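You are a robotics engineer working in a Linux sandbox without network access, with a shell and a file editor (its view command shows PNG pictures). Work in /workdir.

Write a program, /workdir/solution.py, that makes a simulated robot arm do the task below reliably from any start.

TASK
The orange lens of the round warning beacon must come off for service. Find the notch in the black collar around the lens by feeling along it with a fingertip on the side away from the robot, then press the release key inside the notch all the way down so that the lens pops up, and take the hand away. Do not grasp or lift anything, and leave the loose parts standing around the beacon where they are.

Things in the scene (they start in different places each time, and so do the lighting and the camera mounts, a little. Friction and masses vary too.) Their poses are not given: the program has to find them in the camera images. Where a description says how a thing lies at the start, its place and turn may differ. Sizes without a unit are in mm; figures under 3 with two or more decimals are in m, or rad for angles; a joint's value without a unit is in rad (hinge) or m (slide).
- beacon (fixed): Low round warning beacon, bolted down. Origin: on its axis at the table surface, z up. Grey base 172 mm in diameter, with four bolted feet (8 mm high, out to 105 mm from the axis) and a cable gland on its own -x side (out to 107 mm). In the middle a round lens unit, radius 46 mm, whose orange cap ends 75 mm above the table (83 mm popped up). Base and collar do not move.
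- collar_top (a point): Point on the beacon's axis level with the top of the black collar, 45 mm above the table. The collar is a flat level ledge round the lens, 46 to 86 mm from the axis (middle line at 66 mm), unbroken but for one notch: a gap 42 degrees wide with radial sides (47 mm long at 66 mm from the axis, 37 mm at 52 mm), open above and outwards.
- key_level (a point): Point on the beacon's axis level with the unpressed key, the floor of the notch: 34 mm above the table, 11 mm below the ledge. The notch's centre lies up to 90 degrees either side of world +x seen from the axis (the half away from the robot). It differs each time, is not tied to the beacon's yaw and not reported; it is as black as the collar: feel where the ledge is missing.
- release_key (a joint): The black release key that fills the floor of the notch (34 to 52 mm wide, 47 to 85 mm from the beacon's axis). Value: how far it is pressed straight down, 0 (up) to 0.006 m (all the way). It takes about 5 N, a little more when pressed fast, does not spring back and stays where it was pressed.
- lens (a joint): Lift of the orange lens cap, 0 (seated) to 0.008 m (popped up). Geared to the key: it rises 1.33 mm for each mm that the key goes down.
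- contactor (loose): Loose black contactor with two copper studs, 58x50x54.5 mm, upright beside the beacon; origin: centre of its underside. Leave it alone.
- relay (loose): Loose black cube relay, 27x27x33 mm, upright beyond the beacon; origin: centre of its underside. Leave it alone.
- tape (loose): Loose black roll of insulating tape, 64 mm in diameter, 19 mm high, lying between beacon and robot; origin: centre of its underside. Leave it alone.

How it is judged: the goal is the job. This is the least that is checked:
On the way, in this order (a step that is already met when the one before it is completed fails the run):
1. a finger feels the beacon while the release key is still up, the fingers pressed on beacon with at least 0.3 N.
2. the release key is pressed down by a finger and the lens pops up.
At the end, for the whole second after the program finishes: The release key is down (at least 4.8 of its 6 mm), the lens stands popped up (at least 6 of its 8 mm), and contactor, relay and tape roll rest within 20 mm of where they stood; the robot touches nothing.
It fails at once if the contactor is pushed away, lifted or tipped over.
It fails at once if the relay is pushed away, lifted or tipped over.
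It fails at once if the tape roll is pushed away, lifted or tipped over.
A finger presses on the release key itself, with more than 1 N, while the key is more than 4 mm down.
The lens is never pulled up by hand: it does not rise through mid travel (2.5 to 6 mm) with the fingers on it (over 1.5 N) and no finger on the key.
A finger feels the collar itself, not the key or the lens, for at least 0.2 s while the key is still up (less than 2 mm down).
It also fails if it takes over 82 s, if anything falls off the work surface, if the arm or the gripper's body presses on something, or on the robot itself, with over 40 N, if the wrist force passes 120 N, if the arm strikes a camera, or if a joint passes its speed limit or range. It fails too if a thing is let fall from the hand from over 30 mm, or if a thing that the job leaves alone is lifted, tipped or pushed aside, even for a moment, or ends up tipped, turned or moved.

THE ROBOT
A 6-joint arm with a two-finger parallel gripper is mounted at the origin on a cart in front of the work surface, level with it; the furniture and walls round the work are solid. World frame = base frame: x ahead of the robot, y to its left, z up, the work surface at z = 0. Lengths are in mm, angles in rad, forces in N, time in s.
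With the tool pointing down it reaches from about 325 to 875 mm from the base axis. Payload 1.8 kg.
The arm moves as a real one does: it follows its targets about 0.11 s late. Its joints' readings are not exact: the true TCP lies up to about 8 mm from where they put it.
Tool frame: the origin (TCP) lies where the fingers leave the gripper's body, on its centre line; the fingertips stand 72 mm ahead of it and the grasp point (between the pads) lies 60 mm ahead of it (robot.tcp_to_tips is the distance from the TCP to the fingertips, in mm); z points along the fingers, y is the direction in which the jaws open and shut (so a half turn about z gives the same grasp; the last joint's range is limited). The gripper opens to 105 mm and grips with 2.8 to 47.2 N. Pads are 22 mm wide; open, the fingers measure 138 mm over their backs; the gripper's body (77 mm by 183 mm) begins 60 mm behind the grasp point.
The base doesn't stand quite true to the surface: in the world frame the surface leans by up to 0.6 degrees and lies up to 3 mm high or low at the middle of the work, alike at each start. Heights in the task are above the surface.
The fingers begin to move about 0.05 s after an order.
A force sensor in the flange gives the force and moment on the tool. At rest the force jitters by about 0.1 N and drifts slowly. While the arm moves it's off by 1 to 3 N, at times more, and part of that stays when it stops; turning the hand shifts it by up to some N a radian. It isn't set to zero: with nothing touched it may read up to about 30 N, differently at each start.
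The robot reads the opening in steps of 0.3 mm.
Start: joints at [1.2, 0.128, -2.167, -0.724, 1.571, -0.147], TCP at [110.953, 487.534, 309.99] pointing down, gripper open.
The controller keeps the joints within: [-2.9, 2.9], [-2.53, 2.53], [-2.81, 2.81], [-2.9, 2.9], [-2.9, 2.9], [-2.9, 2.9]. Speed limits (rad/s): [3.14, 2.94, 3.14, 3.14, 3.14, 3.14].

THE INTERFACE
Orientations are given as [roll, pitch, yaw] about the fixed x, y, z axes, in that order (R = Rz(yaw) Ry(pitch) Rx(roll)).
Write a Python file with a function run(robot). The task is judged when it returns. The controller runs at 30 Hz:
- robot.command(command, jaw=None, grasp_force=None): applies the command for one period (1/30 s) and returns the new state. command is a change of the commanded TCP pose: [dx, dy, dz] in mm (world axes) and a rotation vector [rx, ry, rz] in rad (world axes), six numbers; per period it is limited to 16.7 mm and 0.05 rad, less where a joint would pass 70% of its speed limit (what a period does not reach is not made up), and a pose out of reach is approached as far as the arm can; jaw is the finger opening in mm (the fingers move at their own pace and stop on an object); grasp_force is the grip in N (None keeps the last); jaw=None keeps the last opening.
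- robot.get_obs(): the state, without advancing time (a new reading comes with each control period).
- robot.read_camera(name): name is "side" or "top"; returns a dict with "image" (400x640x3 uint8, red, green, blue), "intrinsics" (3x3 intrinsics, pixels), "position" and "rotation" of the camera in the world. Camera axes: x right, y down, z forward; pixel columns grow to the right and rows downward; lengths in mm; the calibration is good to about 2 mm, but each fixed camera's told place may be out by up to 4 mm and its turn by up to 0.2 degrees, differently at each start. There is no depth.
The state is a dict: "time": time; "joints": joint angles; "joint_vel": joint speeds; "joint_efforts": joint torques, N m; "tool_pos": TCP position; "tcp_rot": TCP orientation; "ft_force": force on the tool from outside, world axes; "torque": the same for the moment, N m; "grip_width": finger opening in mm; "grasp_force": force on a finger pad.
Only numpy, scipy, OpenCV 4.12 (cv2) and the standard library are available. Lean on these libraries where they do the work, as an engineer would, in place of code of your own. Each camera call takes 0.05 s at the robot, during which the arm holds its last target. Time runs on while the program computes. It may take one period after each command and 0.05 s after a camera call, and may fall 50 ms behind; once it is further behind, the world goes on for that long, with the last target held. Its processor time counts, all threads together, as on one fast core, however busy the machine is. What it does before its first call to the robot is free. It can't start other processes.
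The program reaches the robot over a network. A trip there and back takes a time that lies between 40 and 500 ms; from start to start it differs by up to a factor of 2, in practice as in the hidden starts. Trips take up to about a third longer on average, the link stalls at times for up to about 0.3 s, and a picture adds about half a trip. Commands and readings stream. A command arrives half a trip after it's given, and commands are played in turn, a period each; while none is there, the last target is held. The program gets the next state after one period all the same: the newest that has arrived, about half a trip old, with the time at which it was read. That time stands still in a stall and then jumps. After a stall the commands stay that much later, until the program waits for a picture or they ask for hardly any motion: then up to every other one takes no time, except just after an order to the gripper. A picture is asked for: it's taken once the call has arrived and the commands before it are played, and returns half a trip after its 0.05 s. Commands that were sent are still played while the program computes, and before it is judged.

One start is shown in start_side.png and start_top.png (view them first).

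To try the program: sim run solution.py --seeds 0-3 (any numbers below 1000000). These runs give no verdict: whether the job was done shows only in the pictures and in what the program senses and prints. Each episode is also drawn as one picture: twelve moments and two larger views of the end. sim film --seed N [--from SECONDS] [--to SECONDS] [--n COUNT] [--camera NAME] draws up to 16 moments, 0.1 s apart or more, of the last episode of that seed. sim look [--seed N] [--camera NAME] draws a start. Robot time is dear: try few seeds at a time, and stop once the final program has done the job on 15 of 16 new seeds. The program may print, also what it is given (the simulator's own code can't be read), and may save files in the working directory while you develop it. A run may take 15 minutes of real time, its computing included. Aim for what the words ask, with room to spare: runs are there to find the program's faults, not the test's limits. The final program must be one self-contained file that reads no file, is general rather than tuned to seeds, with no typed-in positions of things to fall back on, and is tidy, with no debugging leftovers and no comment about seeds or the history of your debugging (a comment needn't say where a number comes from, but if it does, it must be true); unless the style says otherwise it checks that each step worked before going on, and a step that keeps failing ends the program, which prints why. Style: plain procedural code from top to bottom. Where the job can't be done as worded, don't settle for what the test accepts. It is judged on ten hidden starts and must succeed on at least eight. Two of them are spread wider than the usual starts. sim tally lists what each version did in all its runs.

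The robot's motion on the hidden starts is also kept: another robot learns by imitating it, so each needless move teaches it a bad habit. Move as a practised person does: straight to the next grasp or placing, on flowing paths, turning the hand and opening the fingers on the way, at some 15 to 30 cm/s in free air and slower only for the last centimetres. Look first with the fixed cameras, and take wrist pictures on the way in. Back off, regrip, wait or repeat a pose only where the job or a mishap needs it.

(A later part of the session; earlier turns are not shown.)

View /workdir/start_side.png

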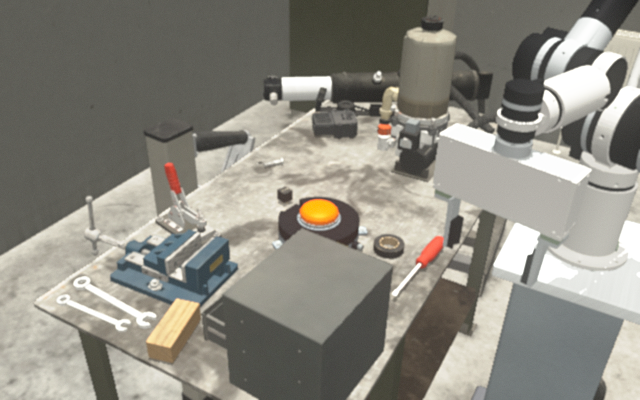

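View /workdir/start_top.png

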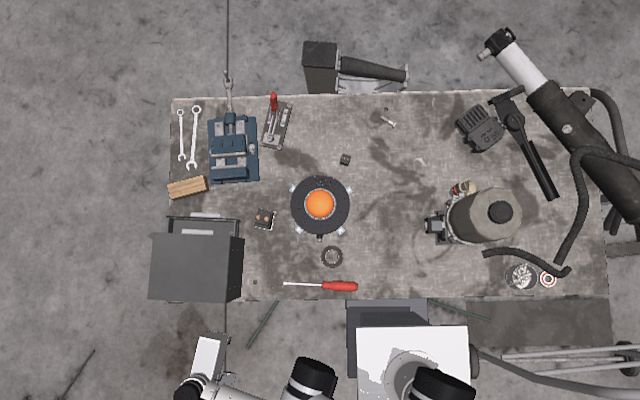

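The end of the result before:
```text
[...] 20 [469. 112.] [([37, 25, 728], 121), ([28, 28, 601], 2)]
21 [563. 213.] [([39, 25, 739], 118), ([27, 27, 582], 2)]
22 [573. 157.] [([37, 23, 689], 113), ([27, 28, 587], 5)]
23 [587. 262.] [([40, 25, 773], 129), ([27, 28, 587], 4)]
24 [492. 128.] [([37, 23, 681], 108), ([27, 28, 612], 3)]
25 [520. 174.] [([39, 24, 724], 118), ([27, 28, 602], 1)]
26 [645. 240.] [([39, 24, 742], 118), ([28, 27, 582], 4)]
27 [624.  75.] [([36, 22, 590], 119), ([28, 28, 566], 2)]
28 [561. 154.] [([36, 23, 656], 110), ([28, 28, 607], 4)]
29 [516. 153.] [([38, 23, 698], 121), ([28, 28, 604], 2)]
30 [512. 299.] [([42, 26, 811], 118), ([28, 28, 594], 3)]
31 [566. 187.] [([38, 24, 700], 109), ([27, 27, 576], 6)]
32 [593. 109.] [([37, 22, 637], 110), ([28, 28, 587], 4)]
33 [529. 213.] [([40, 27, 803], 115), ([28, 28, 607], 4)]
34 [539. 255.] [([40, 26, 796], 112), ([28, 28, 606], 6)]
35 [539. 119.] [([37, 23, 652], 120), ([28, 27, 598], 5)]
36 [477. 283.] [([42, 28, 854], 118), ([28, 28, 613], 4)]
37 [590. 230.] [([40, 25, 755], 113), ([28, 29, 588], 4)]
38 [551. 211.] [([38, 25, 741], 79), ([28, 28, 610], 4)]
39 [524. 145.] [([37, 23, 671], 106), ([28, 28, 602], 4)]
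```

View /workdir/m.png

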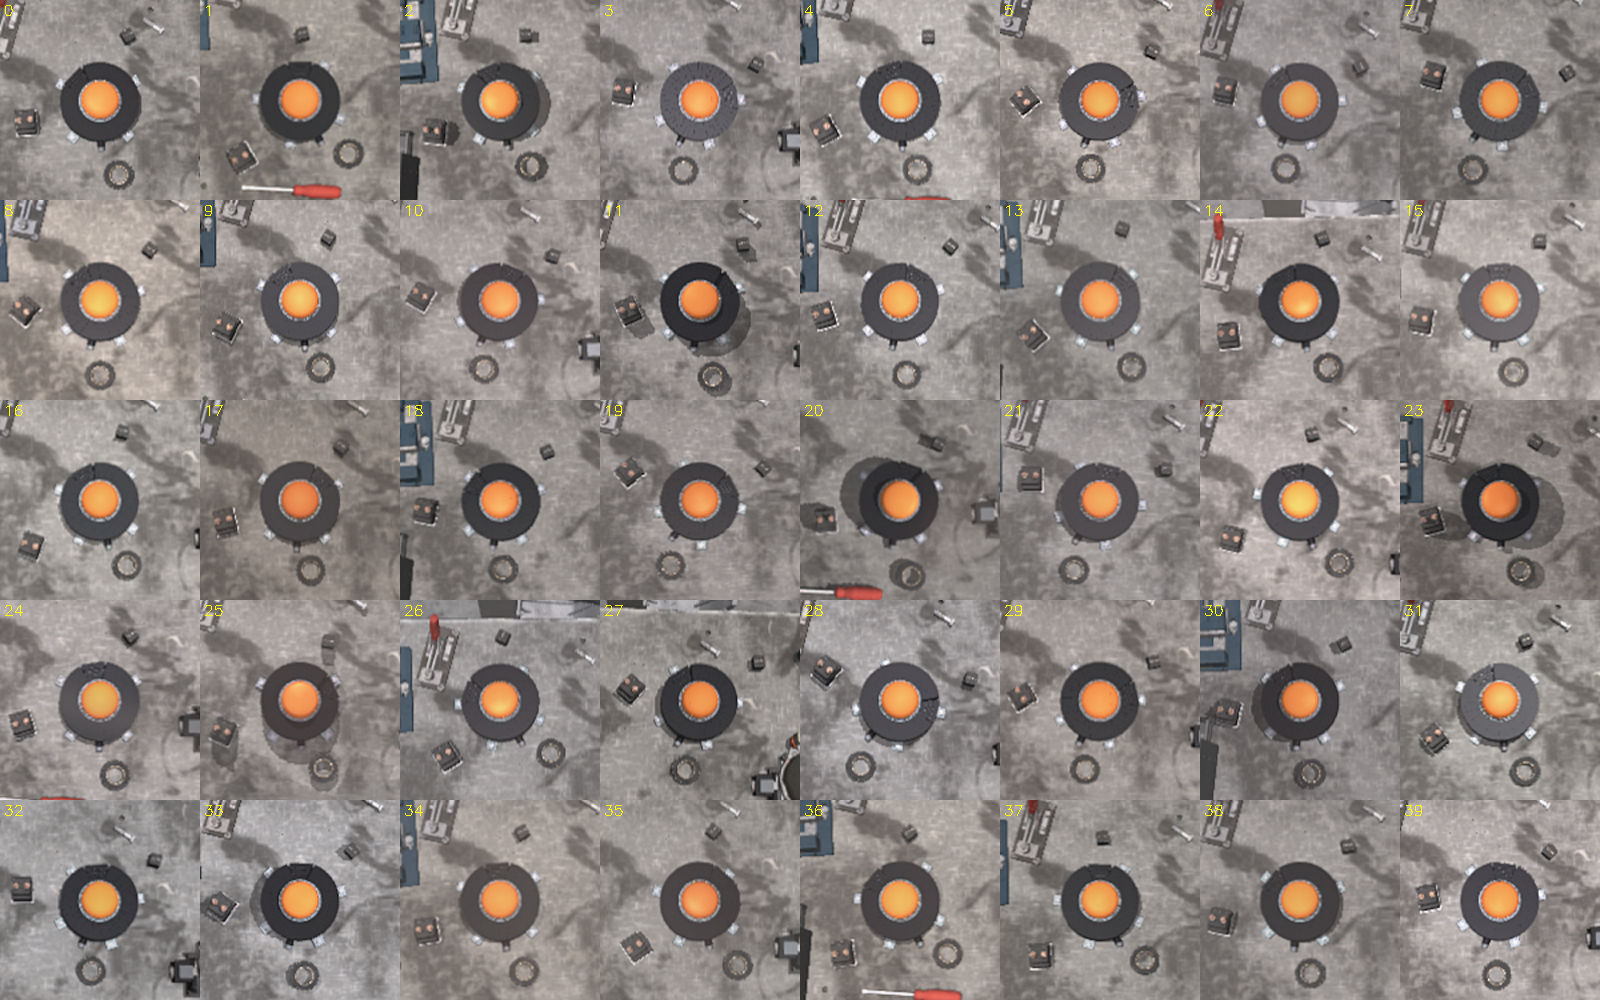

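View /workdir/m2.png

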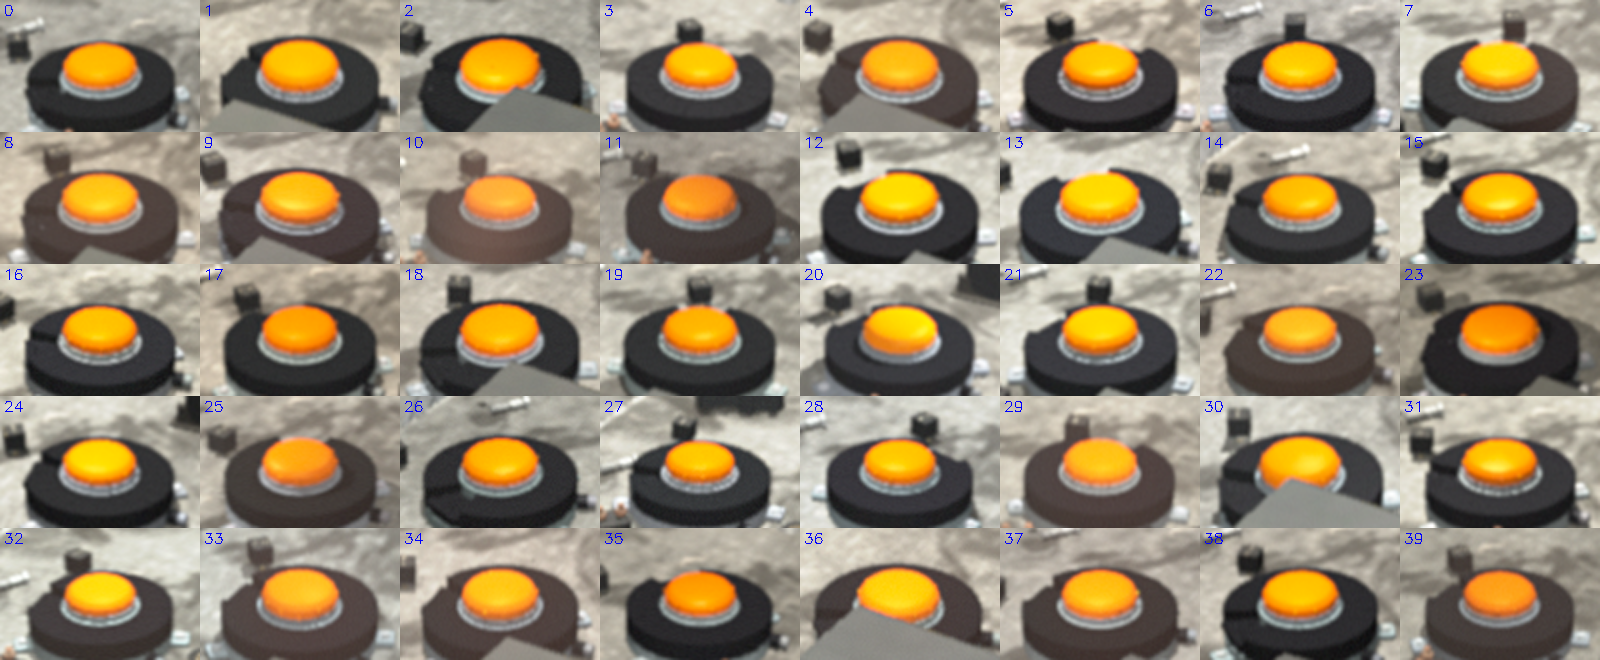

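```bash
cd /workdir; python3 -c "
import cv2,numpy as np,pickle
c=pickle.load(open('dev/c1.pkl','rb'))
cv2.imwrite('m2.png',cv2.resize(np.hstack([c['side']['image'][0:250,220:470,::-1],c['top']['image'][100:350,290:540,::-1]]),None,fx=4,fy=4,interpolation=cv2.INTER_CUBIC))
"
```

View /workdir/m2.png

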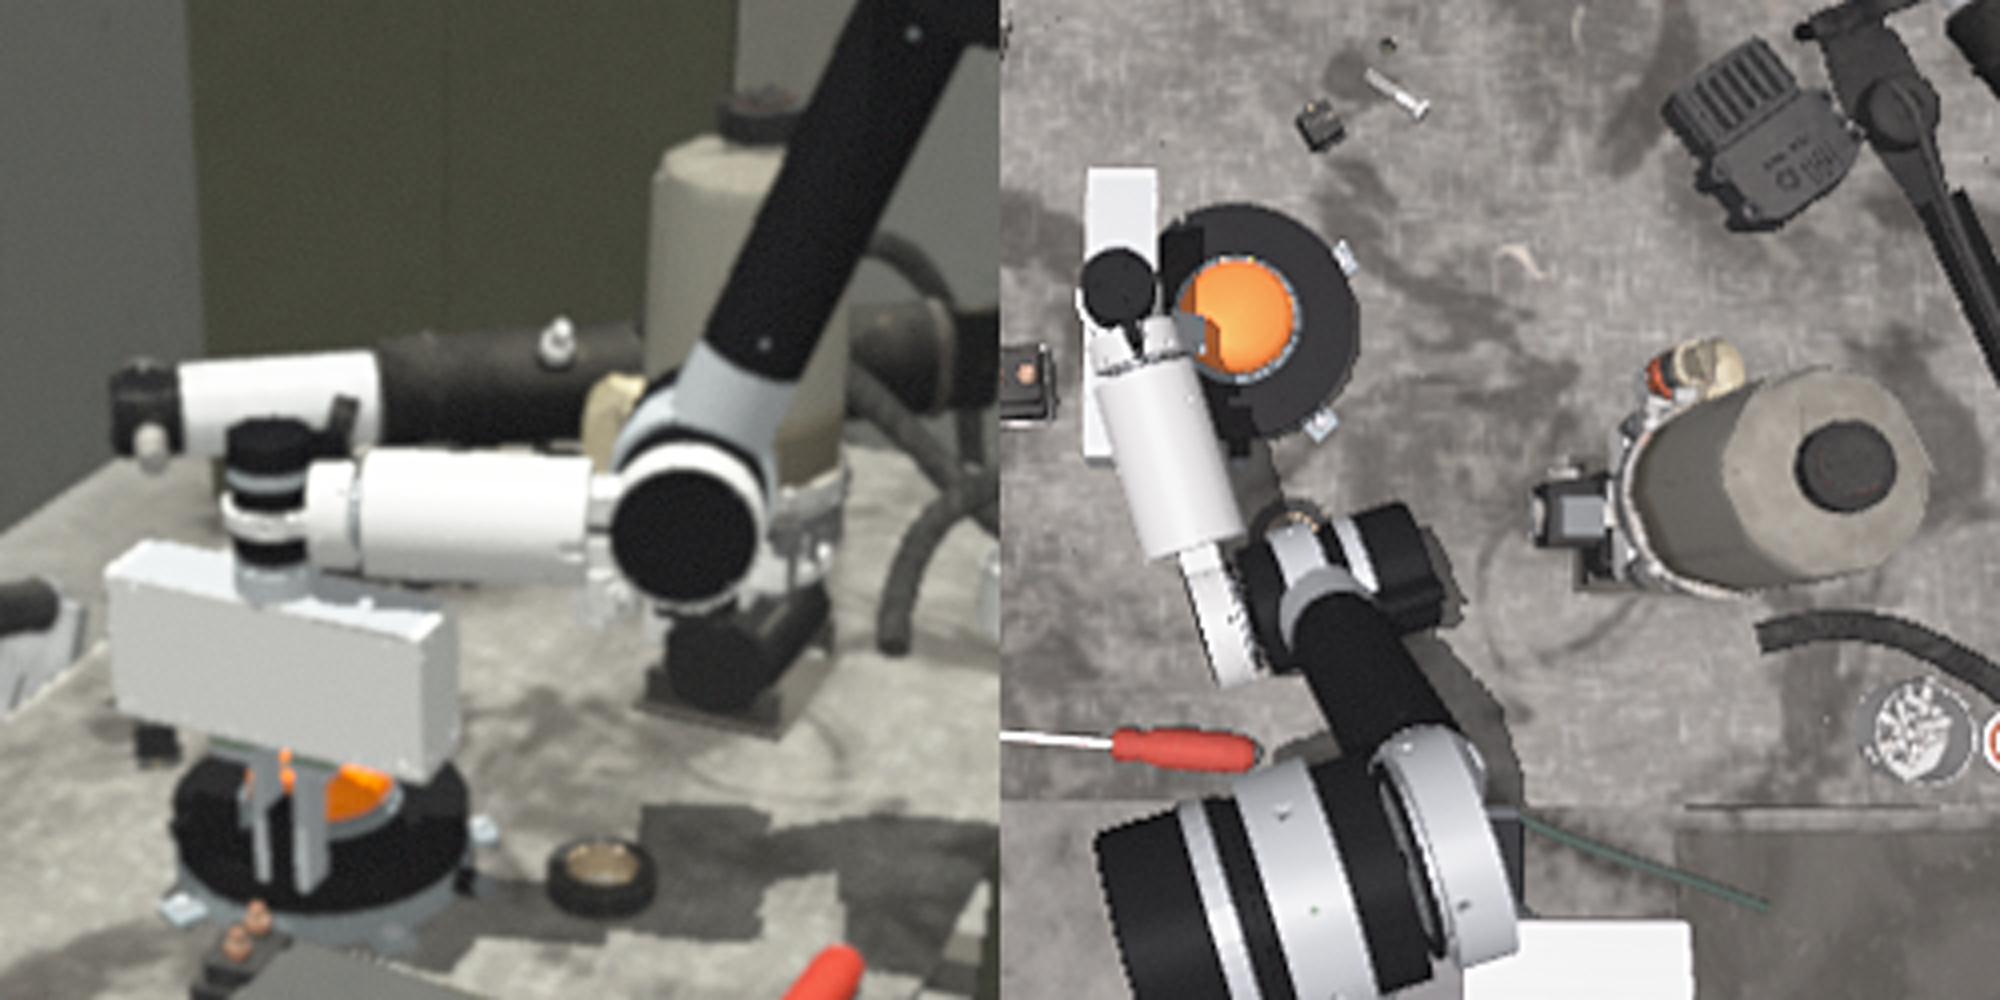

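```bash
cd /workdir; cat > dev/clear.py <<'E'
import pickle,numpy as np
from scipy.spatial.transform import Rotation as R
c=pickle.load(open('dev/c1.pkl','rb'))
def ray(k,uv):
    uv=np.array(uv)/4-.375+([220,0] if k=='side' else [40,100])
    d=R.from_euler('xyz',c[k]['rotation']).apply(np.linalg.solve(c[k]['intrinsics'],[*uv,1]));return c[k]['position'],d/np.linalg.norm(d)
def tri(s,t):
    A=0;b=0
    for p,d in [ray('side',s),ray('top',t)]:
        M=np.eye(3)-np.outer(d,d);A=A+M;b=b+M@p
    return np.linalg.solve(A,b).round()
def pl(uv,z):
    p,d=ray('top',uv);return (p+d*(z-p[2])/d[2])[:2]
print('j6 top',tri((270,435),(1119,285)),'j4 left face',tri((683,535),(1195,622)))
def frame(p):
    a=np.arctan2(p[1],p[0])-np.arcsin(73.3/np.hypot(*p));return np.array([[np.cos(a),np.sin(a)],[-np.sin(a),np.cos(a)]])
t=np.array([551,242.]);W=[frame(t)@(pl(u,255)-t) for u in[(1408,502),(1448,612)]];print(W)
e=[pl(u,330) for u in[(1725,470),(1928,470),(1826,370),(1826,575)]];print(e)
L=np.mean(e,0);r=np.linalg.norm(e[0]-e[1])/2;print(L,r)
for lean in(0,20,37):
  print('shift',lean,'rows beacon y, cols beacon x',list(range(460,681,40)))
  for y in(130,110,90,70,50):
    row=[]
    for x in range(460,681,40):
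        d=[]
        for a in np.radians(np.arange(-92,0,4)):
            p=np.array([x+78*np.cos(a),y+78*np.sin(a)+lean])
            d+= [np.linalg.norm(p+frame(p).T@(W[0]+[-k,j])-L)-r for k,j in[(0,0),(20,0),(40,0),(0,20),(0,40)]]
        row.append(round(min(d)))
    print(y,row)
E
python3 dev/clear.py
```

```text
j6 top [552. 246. 290.] j4 left face [355. 199. 254.]
[array([-164.318029  , -126.24824216]), array([-233.04124944, -129.21102215])]
[array([442.44768936, -92.84811256]), array([ 442.89624619, -205.84466689]), array([ 499.00216127, -151.82173322]), array([ 384.47650857, -146.22873983])]
[ 442.20565135 -149.18581312] 56.49872231676639
shift 0 rows beacon y, cols beacon x [460, 500, 540, 580, 620, 660]
130 [75, 53, 37, 27, 24, 25]
110 [67, 44, 25, 13, 10, 12]
90 [60, 34, 14, 0, -5, -2]
70 [54, 25, 2, -13, -19, -15]
50 [48, 17, -8, -26, -33, -29]
shift 20 rows beacon y, cols beacon x [460, 500, 540, 580, 620, 660]
130 [83, 64, 49, 41, 39, 39]
110 [75, 53, 37, 27, 24, 25]
90 [67, 44, 25, 13, 10, 12]
70 [60, 34, 14, 0, -5, -2]
50 [54, 25, 2, -13, -19, -15]
shift 37 rows beacon y, cols beacon x [460, 500, 540, 580, 620, 660]
130 [91, 73, 60, 52, 51, 52]
110 [82, 62, 47, 38, 37, 37]
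90 [74, 52, 35, 25, 22, 23]
70 [66, 42, 23, 11, 8, 10]
50 [59, 33, 12, -2, -7, -4]
```

```bash
cd /workdir; cat > solution.py <<'E'
"""Pop up the beacon's lens: feel along the collar for the notch and press the key in it.

The cameras give the beacon's axis. The shut fingers land on the collar at the left end of
the far half and slide clockwise until the ledge gives way. There they press the key to its
stop and lift off. Lengths are in mm, angles in rad, forces in N, times in s.
"""
from collections import deque
from types import SimpleNamespace

import cv2
import numpy as np
from scipy.spatial.transform import Rotation

DT = 1 / 30
ATTEMPTS = 3
LAST_ATTEMPT_TIME = 55.0

# The beacon.
LEDGE_Z = 45.0
KEY_DEPTH = 11.0                 # unpressed key below the ledge
KEY_TRAVEL = 6.0
LENS_Z = 62.0                    # middle of the orange cap
LENS_DIAMETER = 80.0             # of the orange cap
LENS_TRAVEL = 8.0
ORANGE_HSV = (7, 120, 100), (32, 255, 255)

# The hand. Its jaws lie along x, which keeps its wide body off the gear at either side.
HAND_YAW = np.pi / 2
PAD_HALF_WIDTH = 11.0
WRIST_HEIGHT = 210.0             # wrist above the fingertips
WRIST_MIN_Y = 45.0               # further right the hand leans, to spare the tall pump
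MAX_LEAN = 0.19

# The path.
TRACK_RADIUS = 78.0              # well clear of the lens, and the notch is wide out here
TRACK_WIDENING = 3.0             # per failed attempt
FIRST_BEARING = np.radians(108)  # here the fingers meet the ledge wherever the notch is
LAST_BEARING = np.radians(-108)
HEIGHT_DOUBT = 13.0              # arm and table errors together
CLEAR_Z = 170.0
SLIDE_LEAD = 10.0                # farthest the target runs on from the last felt ledge
GAP_LENGTH = 7.5                 # this much travel without ledge is taken for the notch
LOWER_LEAD = 5.5                 # farthest the target runs below the fingertips

AIR_SPEED = 280.0
AIR_ACCEL = 600.0
SLIDE_SPEED = 40.0
SLIDE_ACCEL = 100.0
SINK_SPEED = 16.0
TOUCH_SPEED = 11.0
PRESS_SPEED = 7.0

TOUCH_FORCE = 3.0
SLIDE_FORCE = 8.0
SLIDE_GAIN = 0.3                 # mm/s per N
MAX_FRICTION = 1.4
WALL_FORCE = 10.0                # sideways, beyond what friction explains
STOP_FORCE = 10.0                # twice what moves the key
JAM_FORCE = 22.0


def pixel_to_plane(view, pixel, z):
    """World point at height z that is seen at the pixel."""
    ray = Rotation.from_euler("xyz", view["rotation"]).apply(
        np.linalg.solve(view["intrinsics"], [*pixel, 1.0]))
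    return view["position"] + ray * (z - view["position"][2]) / ray[2]


def project(view, point):
    """Pixel of a world point, and the pixels per mm at its distance."""
    local = Rotation.from_euler("xyz", view["rotation"]).inv().apply(point - view["position"])
    return (view["intrinsics"] @ local)[:2] / local[2], view["intrinsics"][0, 0] / local[2]


def find_lens(view):
    """World centre and upper edge row of the largest orange blob of the lens's size, or None."""
    mask = cv2.inRange(cv2.cvtColor(view["image"], cv2.COLOR_RGB2HSV), *ORANGE_HSV)
    mask = cv2.morphologyEx(mask, cv2.MORPH_OPEN, np.ones((3, 3), np.uint8))
    _, labels, stats, centroids = cv2.connectedComponentsWithStats(mask)
    for label in 1 + np.argsort(-stats[1:, cv2.CC_STAT_AREA]):
        left, _, width, _, area = stats[label]
        centre = pixel_to_plane(view, centroids[label], LENS_Z)
        diameter = LENS_DIAMETER * project(view, centre)[1]
        if 0.85 < width / diameter < 1.2 and area > 0.35 * diameter ** 2:
            middle = labels[:, left + width // 4:left + 3 * width // 4] == label
            return SimpleNamespace(centre=centre, top_row=middle.argmax(axis=0).mean())
    return None


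def find_lens_near(view, centre):
    """The lens, if this view shows it about where it is known to be, else None."""
    lens = find_lens(view)
    if lens is not None and np.linalg.norm(lens.centre - centre) < LENS_DIAMETER / 2:
        return lens
    return None


def locate_beacon(robot):
    """Centre of the lens, and the lens in the side view (None if it is hidden there)."""
    for _ in range(ATTEMPTS):
        lens = find_lens(robot.read_camera("top"))
        if lens is not None:
            break
    else:
        raise RuntimeError("the top camera shows no orange lens")
    centre = lens.centre
    view = robot.read_camera("side")
    side_lens = find_lens_near(view, centre)
    if side_lens is not None:
        # Across its line of sight the side camera is as good as the top one.
        across = np.cross(centre - view["position"], [0, 0, 1])
        across /= np.linalg.norm(across)
        centre = centre + across * (across @ (side_lens.centre - centre)) / 2
    return centre, side_lens


def tip_offset(robot, rotation):
    """From the TCP to the middle of the fingertips, at the height of their lowest edge."""
    axes = rotation.as_matrix()
    return robot.tcp_to_tips * axes[:, 2] - [0, 0, PAD_HALF_WIDTH * abs(axes[2, 0])]


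def start_hand(robot):
    """The hand's commanded pose (target, yaw, tcp, rotation) and readings (tip, forces)."""
    state = robot.get_obs()
    rotation = Rotation.from_euler("xyz", state["tcp_rot"])
    tip = state["tool_pos"] + tip_offset(robot, rotation)
    return SimpleNamespace(target=tip, yaw=state["tcp_rot"][2], tcp=state["tool_pos"],
                           rotation=rotation, tip=tip, forces=deque([state["ft_force"]], 12))


def step(robot, hand, target):
    """Send the shut fingertips to the target for one period and take the new readings."""
    lean = np.clip((WRIST_MIN_Y - target[1]) / WRIST_HEIGHT, 0, MAX_LEAN)
    rotation = Rotation.from_euler("xzx", [np.pi, hand.yaw, -lean])
    tcp = target - tip_offset(robot, rotation)
    turn = (rotation * hand.rotation.inv()).as_rotvec()
    state = robot.command([*(tcp - hand.tcp), *turn], jaw=0.0)
    hand.target, hand.tcp, hand.rotation = target, tcp, rotation
    hand.tip = state["tool_pos"] + tip_offset(robot, Rotation.from_euler("xyz", state["tcp_rot"]))
    hand.forces.append(state["ft_force"])


def fly(robot, hand, goal, end_speed):
    """Sweep through free air to the goal, arriving vertically and turning on the way."""
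    u = np.linspace(0, 1, 400)[:, None]
    corner = np.array([goal[0], goal[1], hand.target[2]])
    path = (1 - u) ** 2 * hand.target + 2 * u * (1 - u) * corner + u ** 2 * goal
    along = np.r_[0, np.cumsum(np.linalg.norm(np.diff(path, axis=0), axis=1))]
    first_yaw, done, speed = hand.yaw, 0.0, 0.0
    while done < along[-1]:
        left = along[-1] - done
        braking = end_speed + min(np.sqrt(2 * AIR_ACCEL * left), 6 * left)
        speed = min(speed + AIR_ACCEL * DT, AIR_SPEED, braking)
        done += speed * DT
        hand.yaw = np.interp(done, [0, along[-1] / 2], [first_yaw, HAND_YAW])
        step(robot, hand, np.array([np.interp(done, along, column) for column in path.T]))


def track_point(centre, radius, bearing, z):
    """Point at height z on the circle round the beacon's axis."""
    return np.array([centre[0] + radius * np.cos(bearing), centre[1] + radius * np.sin(bearing), z])


def bearing_of(point, centre):
    """Direction of a point seen from the beacon's axis."""
    return np.arctan2(point[1] - centre[1], point[0] - centre[0])


def descent(hand, speed):
    """How far to go down this period; less when the readings fall behind the target."""
    return np.clip((LOWER_LEAD - (hand.tip[2] - hand.target[2])) / 3, 0, speed * DT)


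def touch_collar(robot, hand):
    """Lower the fingertips onto the ledge. Returns the force reading without contact."""
    for _ in range(round(5 / DT)):
        step(robot, hand, hand.target - [0, 0, descent(hand, TOUCH_SPEED)])
        zero = np.median(hand.forces, axis=0)
        if hand.forces[-1][2] - zero[2] > TOUCH_FORCE:
            for _ in range(3):  # a contact lasts, a jolt of the sensor does not
                step(robot, hand, hand.target)
            if hand.forces[-1][2] - zero[2] > TOUCH_FORCE:
                return zero
        if hand.tip[2] < LEDGE_Z - HEIGHT_DOUBT:
            break
    raise RuntimeError("the fingers did not meet the collar")


def slide_to_gap(robot, hand, centre, radius, zero):
    """Slide clockwise until the ledge is missing. Returns the gap's place, at ledge height."""
    bearing = felt = bearing_of(hand.target, centre)
    levels = deque([hand.tip[2]], 15)
    speed = 0.0
    for _ in range(round(18 / DT)):
        force = hand.forces[-1] - zero
        here = bearing_of(hand.tip, centre)
        if np.hypot(*force[:2]) > MAX_FRICTION * max(force[2], 0) + WALL_FORCE:
            # The fingers are against the far side of the notch.
            return track_point(centre, radius, here + GAP_LENGTH / radius, np.median(levels))
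        if force[2] > TOUCH_FORCE:
            felt = here
            levels.append(hand.tip[2])
        elif (felt - here) * radius > GAP_LENGTH:
            return track_point(centre, radius, felt - SLIDE_LEAD / radius, np.median(levels))
        if here < LAST_BEARING:
            break
        # However late the readings come, the target stops short of the notch's far side.
        room = max(SLIDE_LEAD - (felt - bearing) * radius, 0)
        speed = min(speed + SLIDE_ACCEL * DT, SLIDE_SPEED, room / (2 * DT))
        bearing -= speed * DT / radius
        z = hand.target[2] + SLIDE_GAIN * min(force[2] - SLIDE_FORCE, SLIDE_FORCE) * DT
        step(robot, hand, track_point(centre, radius, bearing, z))
    raise RuntimeError("no notch was felt along the collar")


def press_key(robot, hand, gap, zero):
    """Sink into the gap and press the key to its stop. False if there is ledge after all."""
    bottom = KEY_DEPTH + KEY_TRAVEL
    for _ in range(round(6 / DT)):
        push = hand.forces[-1][2] - zero[2]
        depth = gap[2] - hand.tip[2]
        aside = gap[:2] - hand.target[:2]
        if push > STOP_FORCE and depth > bottom - 1:
            print(f"Key at its stop, {depth:.1f} mm below the ledge.")
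            return True
        if push > SLIDE_FORCE and depth < KEY_DEPTH / 3 and np.linalg.norm(aside) < 1:
            return False
        if (push > JAM_FORCE and depth >= KEY_DEPTH / 3) or depth > bottom + 5:
            break
        speed = np.interp(depth, [KEY_DEPTH / 2, KEY_DEPTH], [SINK_SPEED, PRESS_SPEED])
        step(robot, hand, hand.target + [*(aside / 3), -descent(hand, speed)])
    raise RuntimeError(f"the key's stop was not felt: {push:.0f} N at {depth:.1f} mm depth")


def check_lens(robot, centre, seated):
    """Confirm in the side view that the lens stands higher than it did when seated."""
    view = robot.read_camera("side")
    lens = find_lens_near(view, centre)
    if seated is None or lens is None:
        print("The side camera has no clear view of the lens: confirmed by touch only.")
        return
    rows_per_mm = project(view, centre)[0][1] - project(view, centre + [0, 0, 1])[0][1]
    rise = (seated.top_row - lens.top_row) / rows_per_mm
    if rise < LENS_TRAVEL / 2:
        raise RuntimeError(f"the lens is seen only {rise:.1f} mm higher")
    print(f"Lens popped up, seen {rise:.1f} mm higher.")


def lift_off(robot, hand):
    """Take the hand straight up, clear of the beacon, unless it is there already."""
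    if hand.target[2] < CLEAR_Z - 1:
        fly(robot, hand, np.array([*hand.target[:2], CLEAR_Z]), SLIDE_SPEED)


def run(robot):
    try:
        centre, seated = locate_beacon(robot)
    except RuntimeError as reason:
        print(f"Giving up: {reason}.")
        return
    hand = start_hand(robot)

    for attempt in range(ATTEMPTS):
        radius = TRACK_RADIUS + attempt * TRACK_WIDENING
        above_ledge = track_point(centre, radius, FIRST_BEARING, LEDGE_Z + HEIGHT_DOUBT)
        try:
            fly(robot, hand, above_ledge, TOUCH_SPEED)
            zero = touch_collar(robot, hand)
            for _ in range(2 * ATTEMPTS):
                gap = slide_to_gap(robot, hand, centre, radius, zero)
                if press_key(robot, hand, gap, zero):
                    break
            else:
                raise RuntimeError("the fingers keep losing the ledge where there is no notch")
            lift_off(robot, hand)
            check_lens(robot, centre, seated)
            return
        except RuntimeError as reason:
            print(f"Attempt {attempt + 1} failed: {reason}.")
            lift_off(robot, hand)
        if robot.get_obs()["time"] > LAST_ATTEMPT_TIME:
            break
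    print("Giving up: the lens could not be released.")
E
cat > dev/tail.py <<'E'

import sys, pickle
_step, _run, _log, _pics = step, run, [], []
def step(robot, hand, target):
    _step(robot, hand, target)
    _log.append((sys._getframe(1).f_code.co_name, robot.get_obs()['time'], *target, *hand.tip, *hand.forces[-1]))
_fl = find_lens
def find_lens(v):
    l=_fl(v); _pics.append((v, None if l is None else l.centre)); return l
def run(robot):
    try: _run(robot)
    finally:
        c=_pics[0][1]; n='dev/r_%d_%d.pkl'%(c[0],c[1]); print(n)
        pickle.dump((_log,_pics),open(n,'wb'))
E
cat > dev/plot.py <<'E'
import pickle,glob,os,sys,numpy as np,cv2,itertools
fs=sorted(glob.glob('dev/r_*.pkl'),key=os.path.getmtime)[-int(sys.argv[1]):];O=[]
for f in fs:
    log,p=pickle.load(open(f,'rb'));ph=np.array([r[0] for r in log]);L=np.array([r[1:] for r in log]);c=p[0][1]
    z=np.median(L[ph=='touch_collar'][:,7:10],0);F=L[:,7:10]-z
    e=L[ph=='press_key'];b=np.degrees(np.arctan2(*(e[-1,4:6]-c[:2])[::-1])) if len(e) else np.nan
    print(f,'side-top',None if p[1][1] is None else (p[1][1]-c)[:2].round(1),'ledge %.1f bearing %.0f'%(L[ph=='touch_collar'][-1,6],b),[(k[:5],round(len(list(g))/30,1)) for k,g in itertools.groupby(ph)])
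    im=np.full((300,900,3),255,np.uint8);X=(L[:,0]-1.5)*900/(L[-1,0]-1.5)
    for v in(0,10,20):cv2.line(im,(0,260-v*8),(900,260-v*8),(210,210,210))
    for i in np.nonzero(ph[1:]!=ph[:-1])[0]:cv2.line(im,(int(X[i]),0),(int(X[i]),300),(180,180,180))
    sp=np.r_[0,np.linalg.norm(np.diff(L[:,1:3],axis=0),axis=1)*30]
    for y,col in((F[:,2],(0,0,255)),(np.hypot(*F[:,:2].T),(0,160,0)),(L[:,6]-25,(255,0,0)),(L[:,3]-25,(255,200,0)),(sp/1.5,(0,0,0))):
        cv2.polylines(im,[np.c_[X,260-8*y].astype(np.int32)],False,col,1,cv2.LINE_AA)
    cv2.putText(im,f+' b=%.0f'%b,(300,15),0,.5,(0,0,0));O.append(im)
if len(O)%2:O.append(O[0]*0)
cv2.imwrite('m.png',np.vstack([np.hstack(O[i:i+2]) for i in range(0,len(O),2)]))
E
cat solution.py dev/tail.py > dev/t.py; sim run dev/t.py --seeds 1-4; python3 dev/plot.py 4
```

View /workdir/m.png

```text
seed 1: ran (13.21 s)
  peaks (forces smoothed over 0.04 s; joint_speed as a share of its limit): {'wrist_N': 29.53, 'joint_speed': 0.27}
  printed:
    Key at its stop, 16.8 mm below the ledge.
    Lens popped up, seen 5.5 mm higher.
    dev/r_460_241.pkl
seed 2: ran (11.56 s)
  peaks (forces smoothed over 0.04 s; joint_speed as a share of its limit): {'wrist_N': 27.53, 'joint_speed': 0.25}
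  printed:
    Key at its stop, 17.3 mm below the ledge.
    Lens popped up, seen 7.3 mm higher.
    dev/r_531_295.pkl
seed 3: ran (18.77 s)
  peaks (forces smoothed over 0.04 s; joint_speed as a share of its limit): {'wrist_N': 32.28, 'joint_speed': 0.29}
  printed:
    Key at its stop, 17.3 mm below the ledge.
    Lens popped up, seen 7.4 mm higher.
    dev/r_525_121.pkl
seed 4: ran (41.27 s)
  peaks (forces smoothed over 0.04 s; joint_speed as a share of its limit): {'wrist_N': 38.11, 'joint_speed': 0.26}
  printed:
    Key at its stop, 17.3 mm below the ledge.
    Attempt 1 failed: the lens is seen only 3.3 mm higher.
    Key at its stop, 17.2 mm below the ledge.
    Attempt 2 failed: the lens is seen only 3.4 mm higher.
    Attempt 3 failed: the key's stop was not felt: -1 N at -0.1 mm depth.
    Giving up: the lens could not be released.
    dev/r_484_257.pkl
seed 1 drawn, picture: /workdir/pics/film_6_1.png
seed 2 drawn, picture: /workdir/pics/film_6_2.png
seed 3 drawn, picture: /workdir/pics/film_6_3.png
seed 4 drawn, picture: /workdir/pics/film_6_4.png
4 run
dev/r_531_295.pkl side-top [-2.9 14. ] ledge 45.8 bearing 21 [('fly', 2.3), ('touch', 1.5), ('slide', 3.4), ('press', 1.7), ('fly', 0.9)]
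dev/r_460_241.pkl side-top [ 0.6 -1.6] ledge 44.5 bearing -6 [('fly', 2.2), ('touch', 1.6), ('slide', 4.8), ('press', 2.0), ('fly', 0.9)]
dev/r_525_121.pkl side-top [1.  2.2] ledge 44.8 bearing -84 [('fly', 2.6), ('touch', 1.5), ('slide', 10.1), ('press', 2.1), ('fly', 0.9)]
dev/r_484_257.pkl side-top [1.3 9. ] ledge 44.8 bearing 84 [('fly', 2.2), ('touch', 1.5), ('slide', 3.7), ('press', 1.7), ('fly', 2.1), ('touch', 1.6), ('slide', 10.0), ('press', 1.7), ('fly', 2.1), ('touch', 1.6), ('slide', 4.1), ('press', 6.0), ('fly', 0.9)]
```

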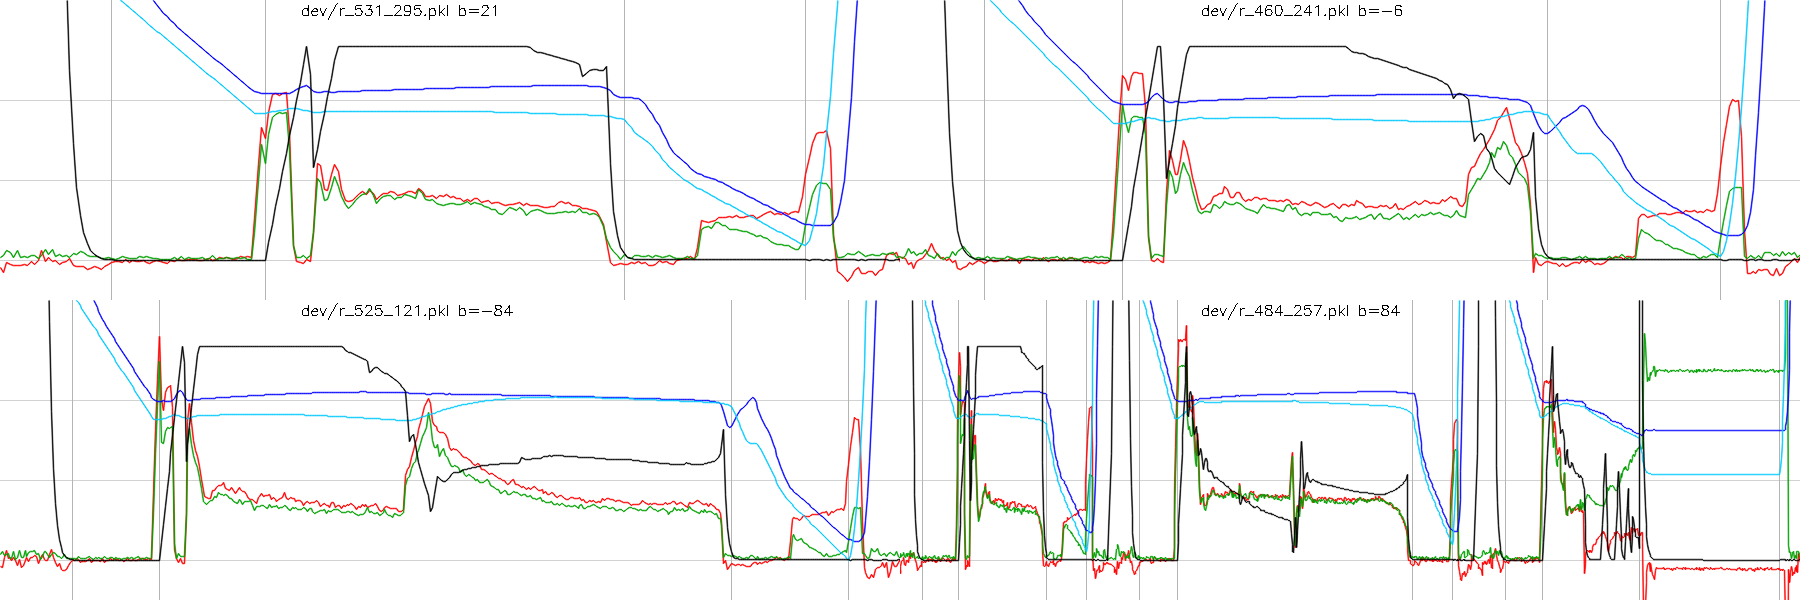

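```bash
cd /workdir; python3 -c "
import cv2,numpy as np,pickle
np.set_printoptions(suppress=True,linewidth=220,precision=1)
from solution import *
rows=[]
for f in('484_257','460_241'):
    log,p=pickle.load(open(f'dev/r_{f}.pkl','rb'));uv=project(p[1][0],p[1][1])[0].round()
    rows.append(np.hstack([cv2.resize(cv2.getRectSubPix(p[i][0]['image'],(91,61),tuple(uv)),None,fx=8,fy=8,interpolation=0) for i in(1,2)]))
    u,v=uv.astype(int)
    for i in(1,2):print(p[i][0]['image'][v-19:v-8,u].T)
cv2.imwrite('z.png',np.vstack(rows)[...,::-1])
for f,t0,t1,k in(('525_121',3.8,16,6),('484_257',29,34,5)):
    log,p=pickle.load(open(f'dev/r_{f}.pkl','rb'));c=p[0][1]
    for r in log[::k]:
        if t0<r[1]<t1:
            a=np.array(r[2:]);b=bearing_of(a[3:],c);print(r[0][:5],'%.2f b=%.1f r=%.1f lag=%.1f'%(r[1],np.degrees(b),np.hypot(*(a[3:5]-c[:2])),(b-bearing_of(a,c))*78),a[[2,5]],a[6:]-log[90][8:])
"; sim film --seed 4 --from 29 --to 35 --n 4
```

View /workdir/z.png

```text
[[206 209 210 192 146  92 133 246 255 255 255]
 [198 199 201 185 141  85  80 127 167 183 183]
 [183 185 184 170 132  82  65  54  30  17  15]]
[[211 214 214 206 192 185 190 193 190 195 207]
 [202 210 208 194 154 109  99 101  99 104 106]
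 [189 192 191 174 127  66  41  41  39  40  37]]
[[208 215 215 190 127  83 167 255 255 255 255]
 [199 206 206 184 126  71  86 144 184 198 195]
 [181 187 189 168 119  69  47  30   0   0   0]]
[[217 220 224 243 255 255 255 255 255 255 255]
 [209 213 215 207 194 197 205 207 205 209 208]
 [190 194 198 179 121  40   0   0   0   0   0]]
touch 3.84 b=107.1 r=78.6 lag=-0.3 [46.5 49. ] [-0.3  0.5  0.1]
touch 4.04 b=107.1 r=78.6 lag=-0.3 [44.3 46.7] [-0.   0.3  0.2]
touch 4.24 b=106.9 r=78.6 lag=-0.5 [42.5 45. ] [-13.2  -2.8  16.3]
slide 4.44 b=106.6 r=78.6 lag=0.1 [42.8 44.9] [-16.2  -3.7  21.7]
slide 4.64 b=104.0 r=78.5 lag=1.6 [43. 46.] [-0.9  0.8 -0.3]
slide 4.84 b=100.4 r=78.6 lag=2.6 [42.7 45. ] [-16.3  -3.2  19.7]
slide 5.04 b=96.3 r=79.1 lag=4.2 [43.1 45.1] [-8.8 -1.9 10.1]
slide 5.24 b=90.9 r=79.9 lag=4.7 [43.1 45.2] [-7.6 -0.2  8.8]
slide 5.44 b=85.2 r=80.2 lag=4.9 [43.2 45.3] [-8.3  0.5  9.8]
slide 5.64 b=79.4 r=80.5 lag=5.1 [43.2 45.4] [-7.4  1.1  8.4]
slide 5.84 b=73.8 r=80.8 lag=5.3 [43.2 45.5] [-7.4  1.7  8.3]
slide 6.04 b=68.0 r=81.1 lag=5.4 [43.2 45.6] [-6.6  2.5  7.9]
slide 6.24 b=62.4 r=81.3 lag=5.6 [43.2 45.7] [-6.5  3.3  8.2]
slide 6.44 b=56.7 r=81.5 lag=5.9 [43.2 45.7] [-5.7  3.8  7.7]
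slide 6.64 b=51.1 r=81.7 lag=6.2 [43.2 45.8] [-5.1  4.7  7.8]
slide 6.84 b=45.5 r=81.8 lag=6.4 [43.1 45.8] [-5.   4.8  7. ]
slide 7.04 b=39.9 r=81.9 lag=6.7 [43.1 45.9] [-4.3  4.5  7.3]
slide 7.24 b=34.3 r=81.9 lag=6.9 [43.  45.9] [-3.2  5.4  6.9]
slide 7.44 b=28.7 r=81.9 lag=7.2 [42.9 46. ] [-3.4  5.7  6.9]
slide 7.64 b=23.0 r=81.9 lag=7.3 [42.9 46. ] [-2.7  5.8  6.8]
slide 7.84 b=17.5 r=81.8 lag=7.4 [42.8 46. ] [-2.1  5.7  6.7]
slide 8.04 b=12.2 r=81.8 lag=7.5 [42.7 46. ] [-1.6  6.2  7. ]
slide 8.24 b=7.1 r=82.1 lag=7.6 [42.6 46. ] [-1.6  6.   6.4]
slide 8.44 b=2.1 r=83.0 lag=7.7 [42.5 46. ] [-1.3  6.   6.5]
slide 8.64 b=-2.3 r=84.2 lag=8.1 [42.4 45.9] [-0.3  9.7 10.7]
slide 8.84 b=-5.2 r=84.5 lag=8.7 [42.7 45.8] [-0.3 13.7 15.5]
slide 9.04 b=-7.0 r=84.6 lag=9.3 [43.1 45.7] [ 1.3 18.7 20.3]
slide 9.24 b=-9.1 r=84.3 lag=8.9 [43.6 45.8] [ 3.2 12.8 16. ]
slide 9.44 b=-11.4 r=83.7 lag=8.8 [44.1 45.7] [ 3.5 11.4 13.8]
slide 9.64 b=-13.8 r=83.3 lag=8.8 [44.4 45.7] [ 3.4 11.1 13.1]
slide 9.84 b=-16.3 r=82.8 lag=8.7 [44.7 45.7] [ 3.6  9.8 12.1]
slide 10.04 b=-18.9 r=82.4 lag=8.7 [44.9 45.7] [ 3.6  9.5 11.2]
slide 10.24 b=-21.5 r=82.0 lag=8.7 [45.  45.6] [ 4.   8.  10.5]
slide 10.44 b=-24.2 r=81.7 lag=8.7 [45.2 45.6] [3.1 7.8 9.6]
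slide 10.64 b=-26.9 r=81.4 lag=8.6 [45.2 45.6] [3.4 7.7 9.4]
slide 10.84 b=-29.6 r=81.1 lag=8.7 [45.3 45.5] [3.9 7.2 8.9]
slide 11.04 b=-32.4 r=80.9 lag=8.6 [45.4 45.5] [3.8 6.3 8.9]
slide 11.24 b=-35.3 r=80.6 lag=8.6 [45.4 45.5] [3.9 5.9 8.4]
slide 11.44 b=-38.1 r=80.4 lag=8.6 [45.4 45.5] [4.  5.6 7.8]
slide 11.64 b=-40.9 r=80.2 lag=8.7 [45.3 45.4] [4.4 5.2 7.8]
slide 11.84 b=-43.7 r=79.9 lag=8.7 [45.3 45.4] [4.5 5.1 7.2]
slide 12.04 b=-46.5 r=79.7 lag=8.7 [45.3 45.4] [4.6 4.7 7.4]
slide 12.24 b=-49.3 r=79.5 lag=8.7 [45.2 45.3] [4.9 4.3 7.6]
slide 12.44 b=-52.1 r=79.3 lag=8.7 [45.2 45.3] [5.  3.9 7.4]
slide 12.64 b=-54.8 r=79.0 lag=8.7 [45.1 45.2] [5.4 3.6 7.1]
slide 12.84 b=-57.5 r=78.8 lag=8.8 [45.1 45.2] [4.9 3.7 7.3]
slide 13.04 b=-60.2 r=78.6 lag=8.8 [45.  45.1] [5.3 3.3 7.2]
slide 13.24 b=-62.8 r=78.3 lag=8.8 [44.9 45.1] [5.3 2.8 7.1]
slide 13.44 b=-65.5 r=78.1 lag=8.8 [44.9 45.1] [5.7 2.8 7.1]
slide 13.64 b=-68.1 r=77.9 lag=8.8 [44.8 45. ] [6.  2.7 7.3]
slide 13.84 b=-70.8 r=77.7 lag=8.8 [44.8 45. ] [5.7 2.1 7.1]
slide 14.04 b=-73.5 r=77.5 lag=8.8 [44.7 44.8] [5.5 2.1 6.9]
slide 14.24 b=-77.2 r=77.1 lag=7.8 [44.6 43.6] [ 0.1  0.5 -0.4]
press 14.44 b=-82.7 r=76.7 lag=1.1 [43.1 42.6] [ 0.2  0.4 -0.6]
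press 14.64 b=-82.5 r=77.2 lag=1.5 [39.9 44.5] [-0.5  0.3 -0.8]
press 14.84 b=-82.1 r=77.4 lag=2.0 [39.4 44. ] [-0.5  0.1 -0.5]
press 15.04 b=-82.9 r=77.2 lag=0.8 [36.7 40.8] [-0.4  0.1 -0. ]
press 15.24 b=-83.5 r=77.1 lag=0.0 [33.8 36.7] [-0.4  0.3  0.4]
press 15.44 b=-83.7 r=77.1 lag=-0.3 [31.9 33.8] [-3.  -0.   5.1]
press 15.64 b=-83.7 r=77.1 lag=-0.3 [30.5 32.5] [-2.4  0.5  5.6]
press 15.84 b=-83.7 r=77.1 lag=-0.3 [29.1 31.3] [-1.5  0.2  5.8]
slide 29.03 b=106.0 r=84.9 lag=0.3 [43.  44.7] [-17.   -8.8  22.4]
slide 29.20 b=106.0 r=84.9 lag=3.3 [43.4 44.7] [-17.2  -8.8  22.3]
slide 29.37 b=105.2 r=85.2 lag=7.5 [43.8 44.9] [-12.4  -7.1  16.1]
slide 29.53 b=101.8 r=86.6 lag=7.4 [44.2 44.9] [-10.2  -6.   13.7]
slide 29.70 b=99.1 r=87.9 lag=7.8 [44.5 44.9] [-8.8 -5.3 11.2]
slide 29.87 b=96.8 r=89.3 lag=8.2 [44.6 44.9] [-8.  -5.  10.9]
slide 30.03 b=94.7 r=90.5 lag=8.2 [44.5 45. ] [-6.4 -2.   6.7]
slide 30.20 b=92.7 r=90.7 lag=8.2 [44.4 44.9] [-6.7 -0.4  6.1]
slide 30.37 b=90.9 r=90.7 lag=8.3 [44.3 44.8] [-7.   0.2  6.4]
slide 30.53 b=89.1 r=90.8 lag=8.3 [44.2 44.8] [-7.8  0.2  6.8]
slide 30.70 b=87.6 r=91.1 lag=8.5 [44.1 44.6] [-1.5  6.1 -1.6]
slide 30.87 b=86.5 r=91.4 lag=7.4 [43.7 43.9] [-5.3  6.2  1.1]
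slide 31.03 b=86.1 r=91.5 lag=6.8 [43.4 43.7] [-4.8  5.8  1.5]
slide 31.20 b=86.0 r=91.5 lag=6.6 [43.1 43.6] [-4.   5.8  2.4]
slide 31.37 b=85.9 r=91.5 lag=6.5 [42.8 43.4] [-3.5  6.   3.1]
slide 31.53 b=85.8 r=91.5 lag=7.4 [42.6 43.2] [-3.3  6.1  3.7]
slide 31.70 b=85.2 r=91.6 lag=8.4 [42.3 42.9] [-6.3  6.7  1.6]
slide 31.87 b=84.3 r=91.8 lag=7.3 [42.  42.4] [-6.4  6.8  2.6]
slide 32.03 b=84.2 r=91.8 lag=7.2 [41.7 42.3] [-5.8  6.6  3.5]
slide 32.20 b=84.0 r=91.9 lag=8.8 [41.5 42.1] [-6.8  6.9  3.3]
slide 32.37 b=83.2 r=92.1 lag=8.2 [41.2 41.7] [-7.8  8.4  2.9]
slide 32.53 b=82.8 r=92.2 lag=8.3 [41.  41.5] [-7.6  8.5  3.2]
slide 32.70 b=82.4 r=92.3 lag=8.8 [40.7 41.3] [-8.6  9.   4.2]
slide 32.87 b=81.9 r=92.4 lag=9.0 [40.5 40.9] [-9.3  9.8  3.7]
slide 33.03 b=81.4 r=92.6 lag=8.9 [40.3 40.7] [-9.2 11.1  3.2]
press 33.20 b=81.2 r=92.6 lag=-4.8 [37.6 40.6] [-1.1 15.6  2.3]
press 33.37 b=82.7 r=92.0 lag=-4.6 [36.  41.3] [14.4 19.3 -1.4]
press 33.53 b=83.5 r=91.8 lag=-3.8 [35.8 41.2] [13.4 18.6 -0.3]
press 33.70 b=83.5 r=91.8 lag=-3.8 [35.7 41.3] [15.1 18.8 -2.3]
press 33.87 b=83.6 r=91.8 lag=-3.7 [35.7 41.2] [13.9 19.  -0.9]
picture: /workdir/pics/part_0_4.png
```

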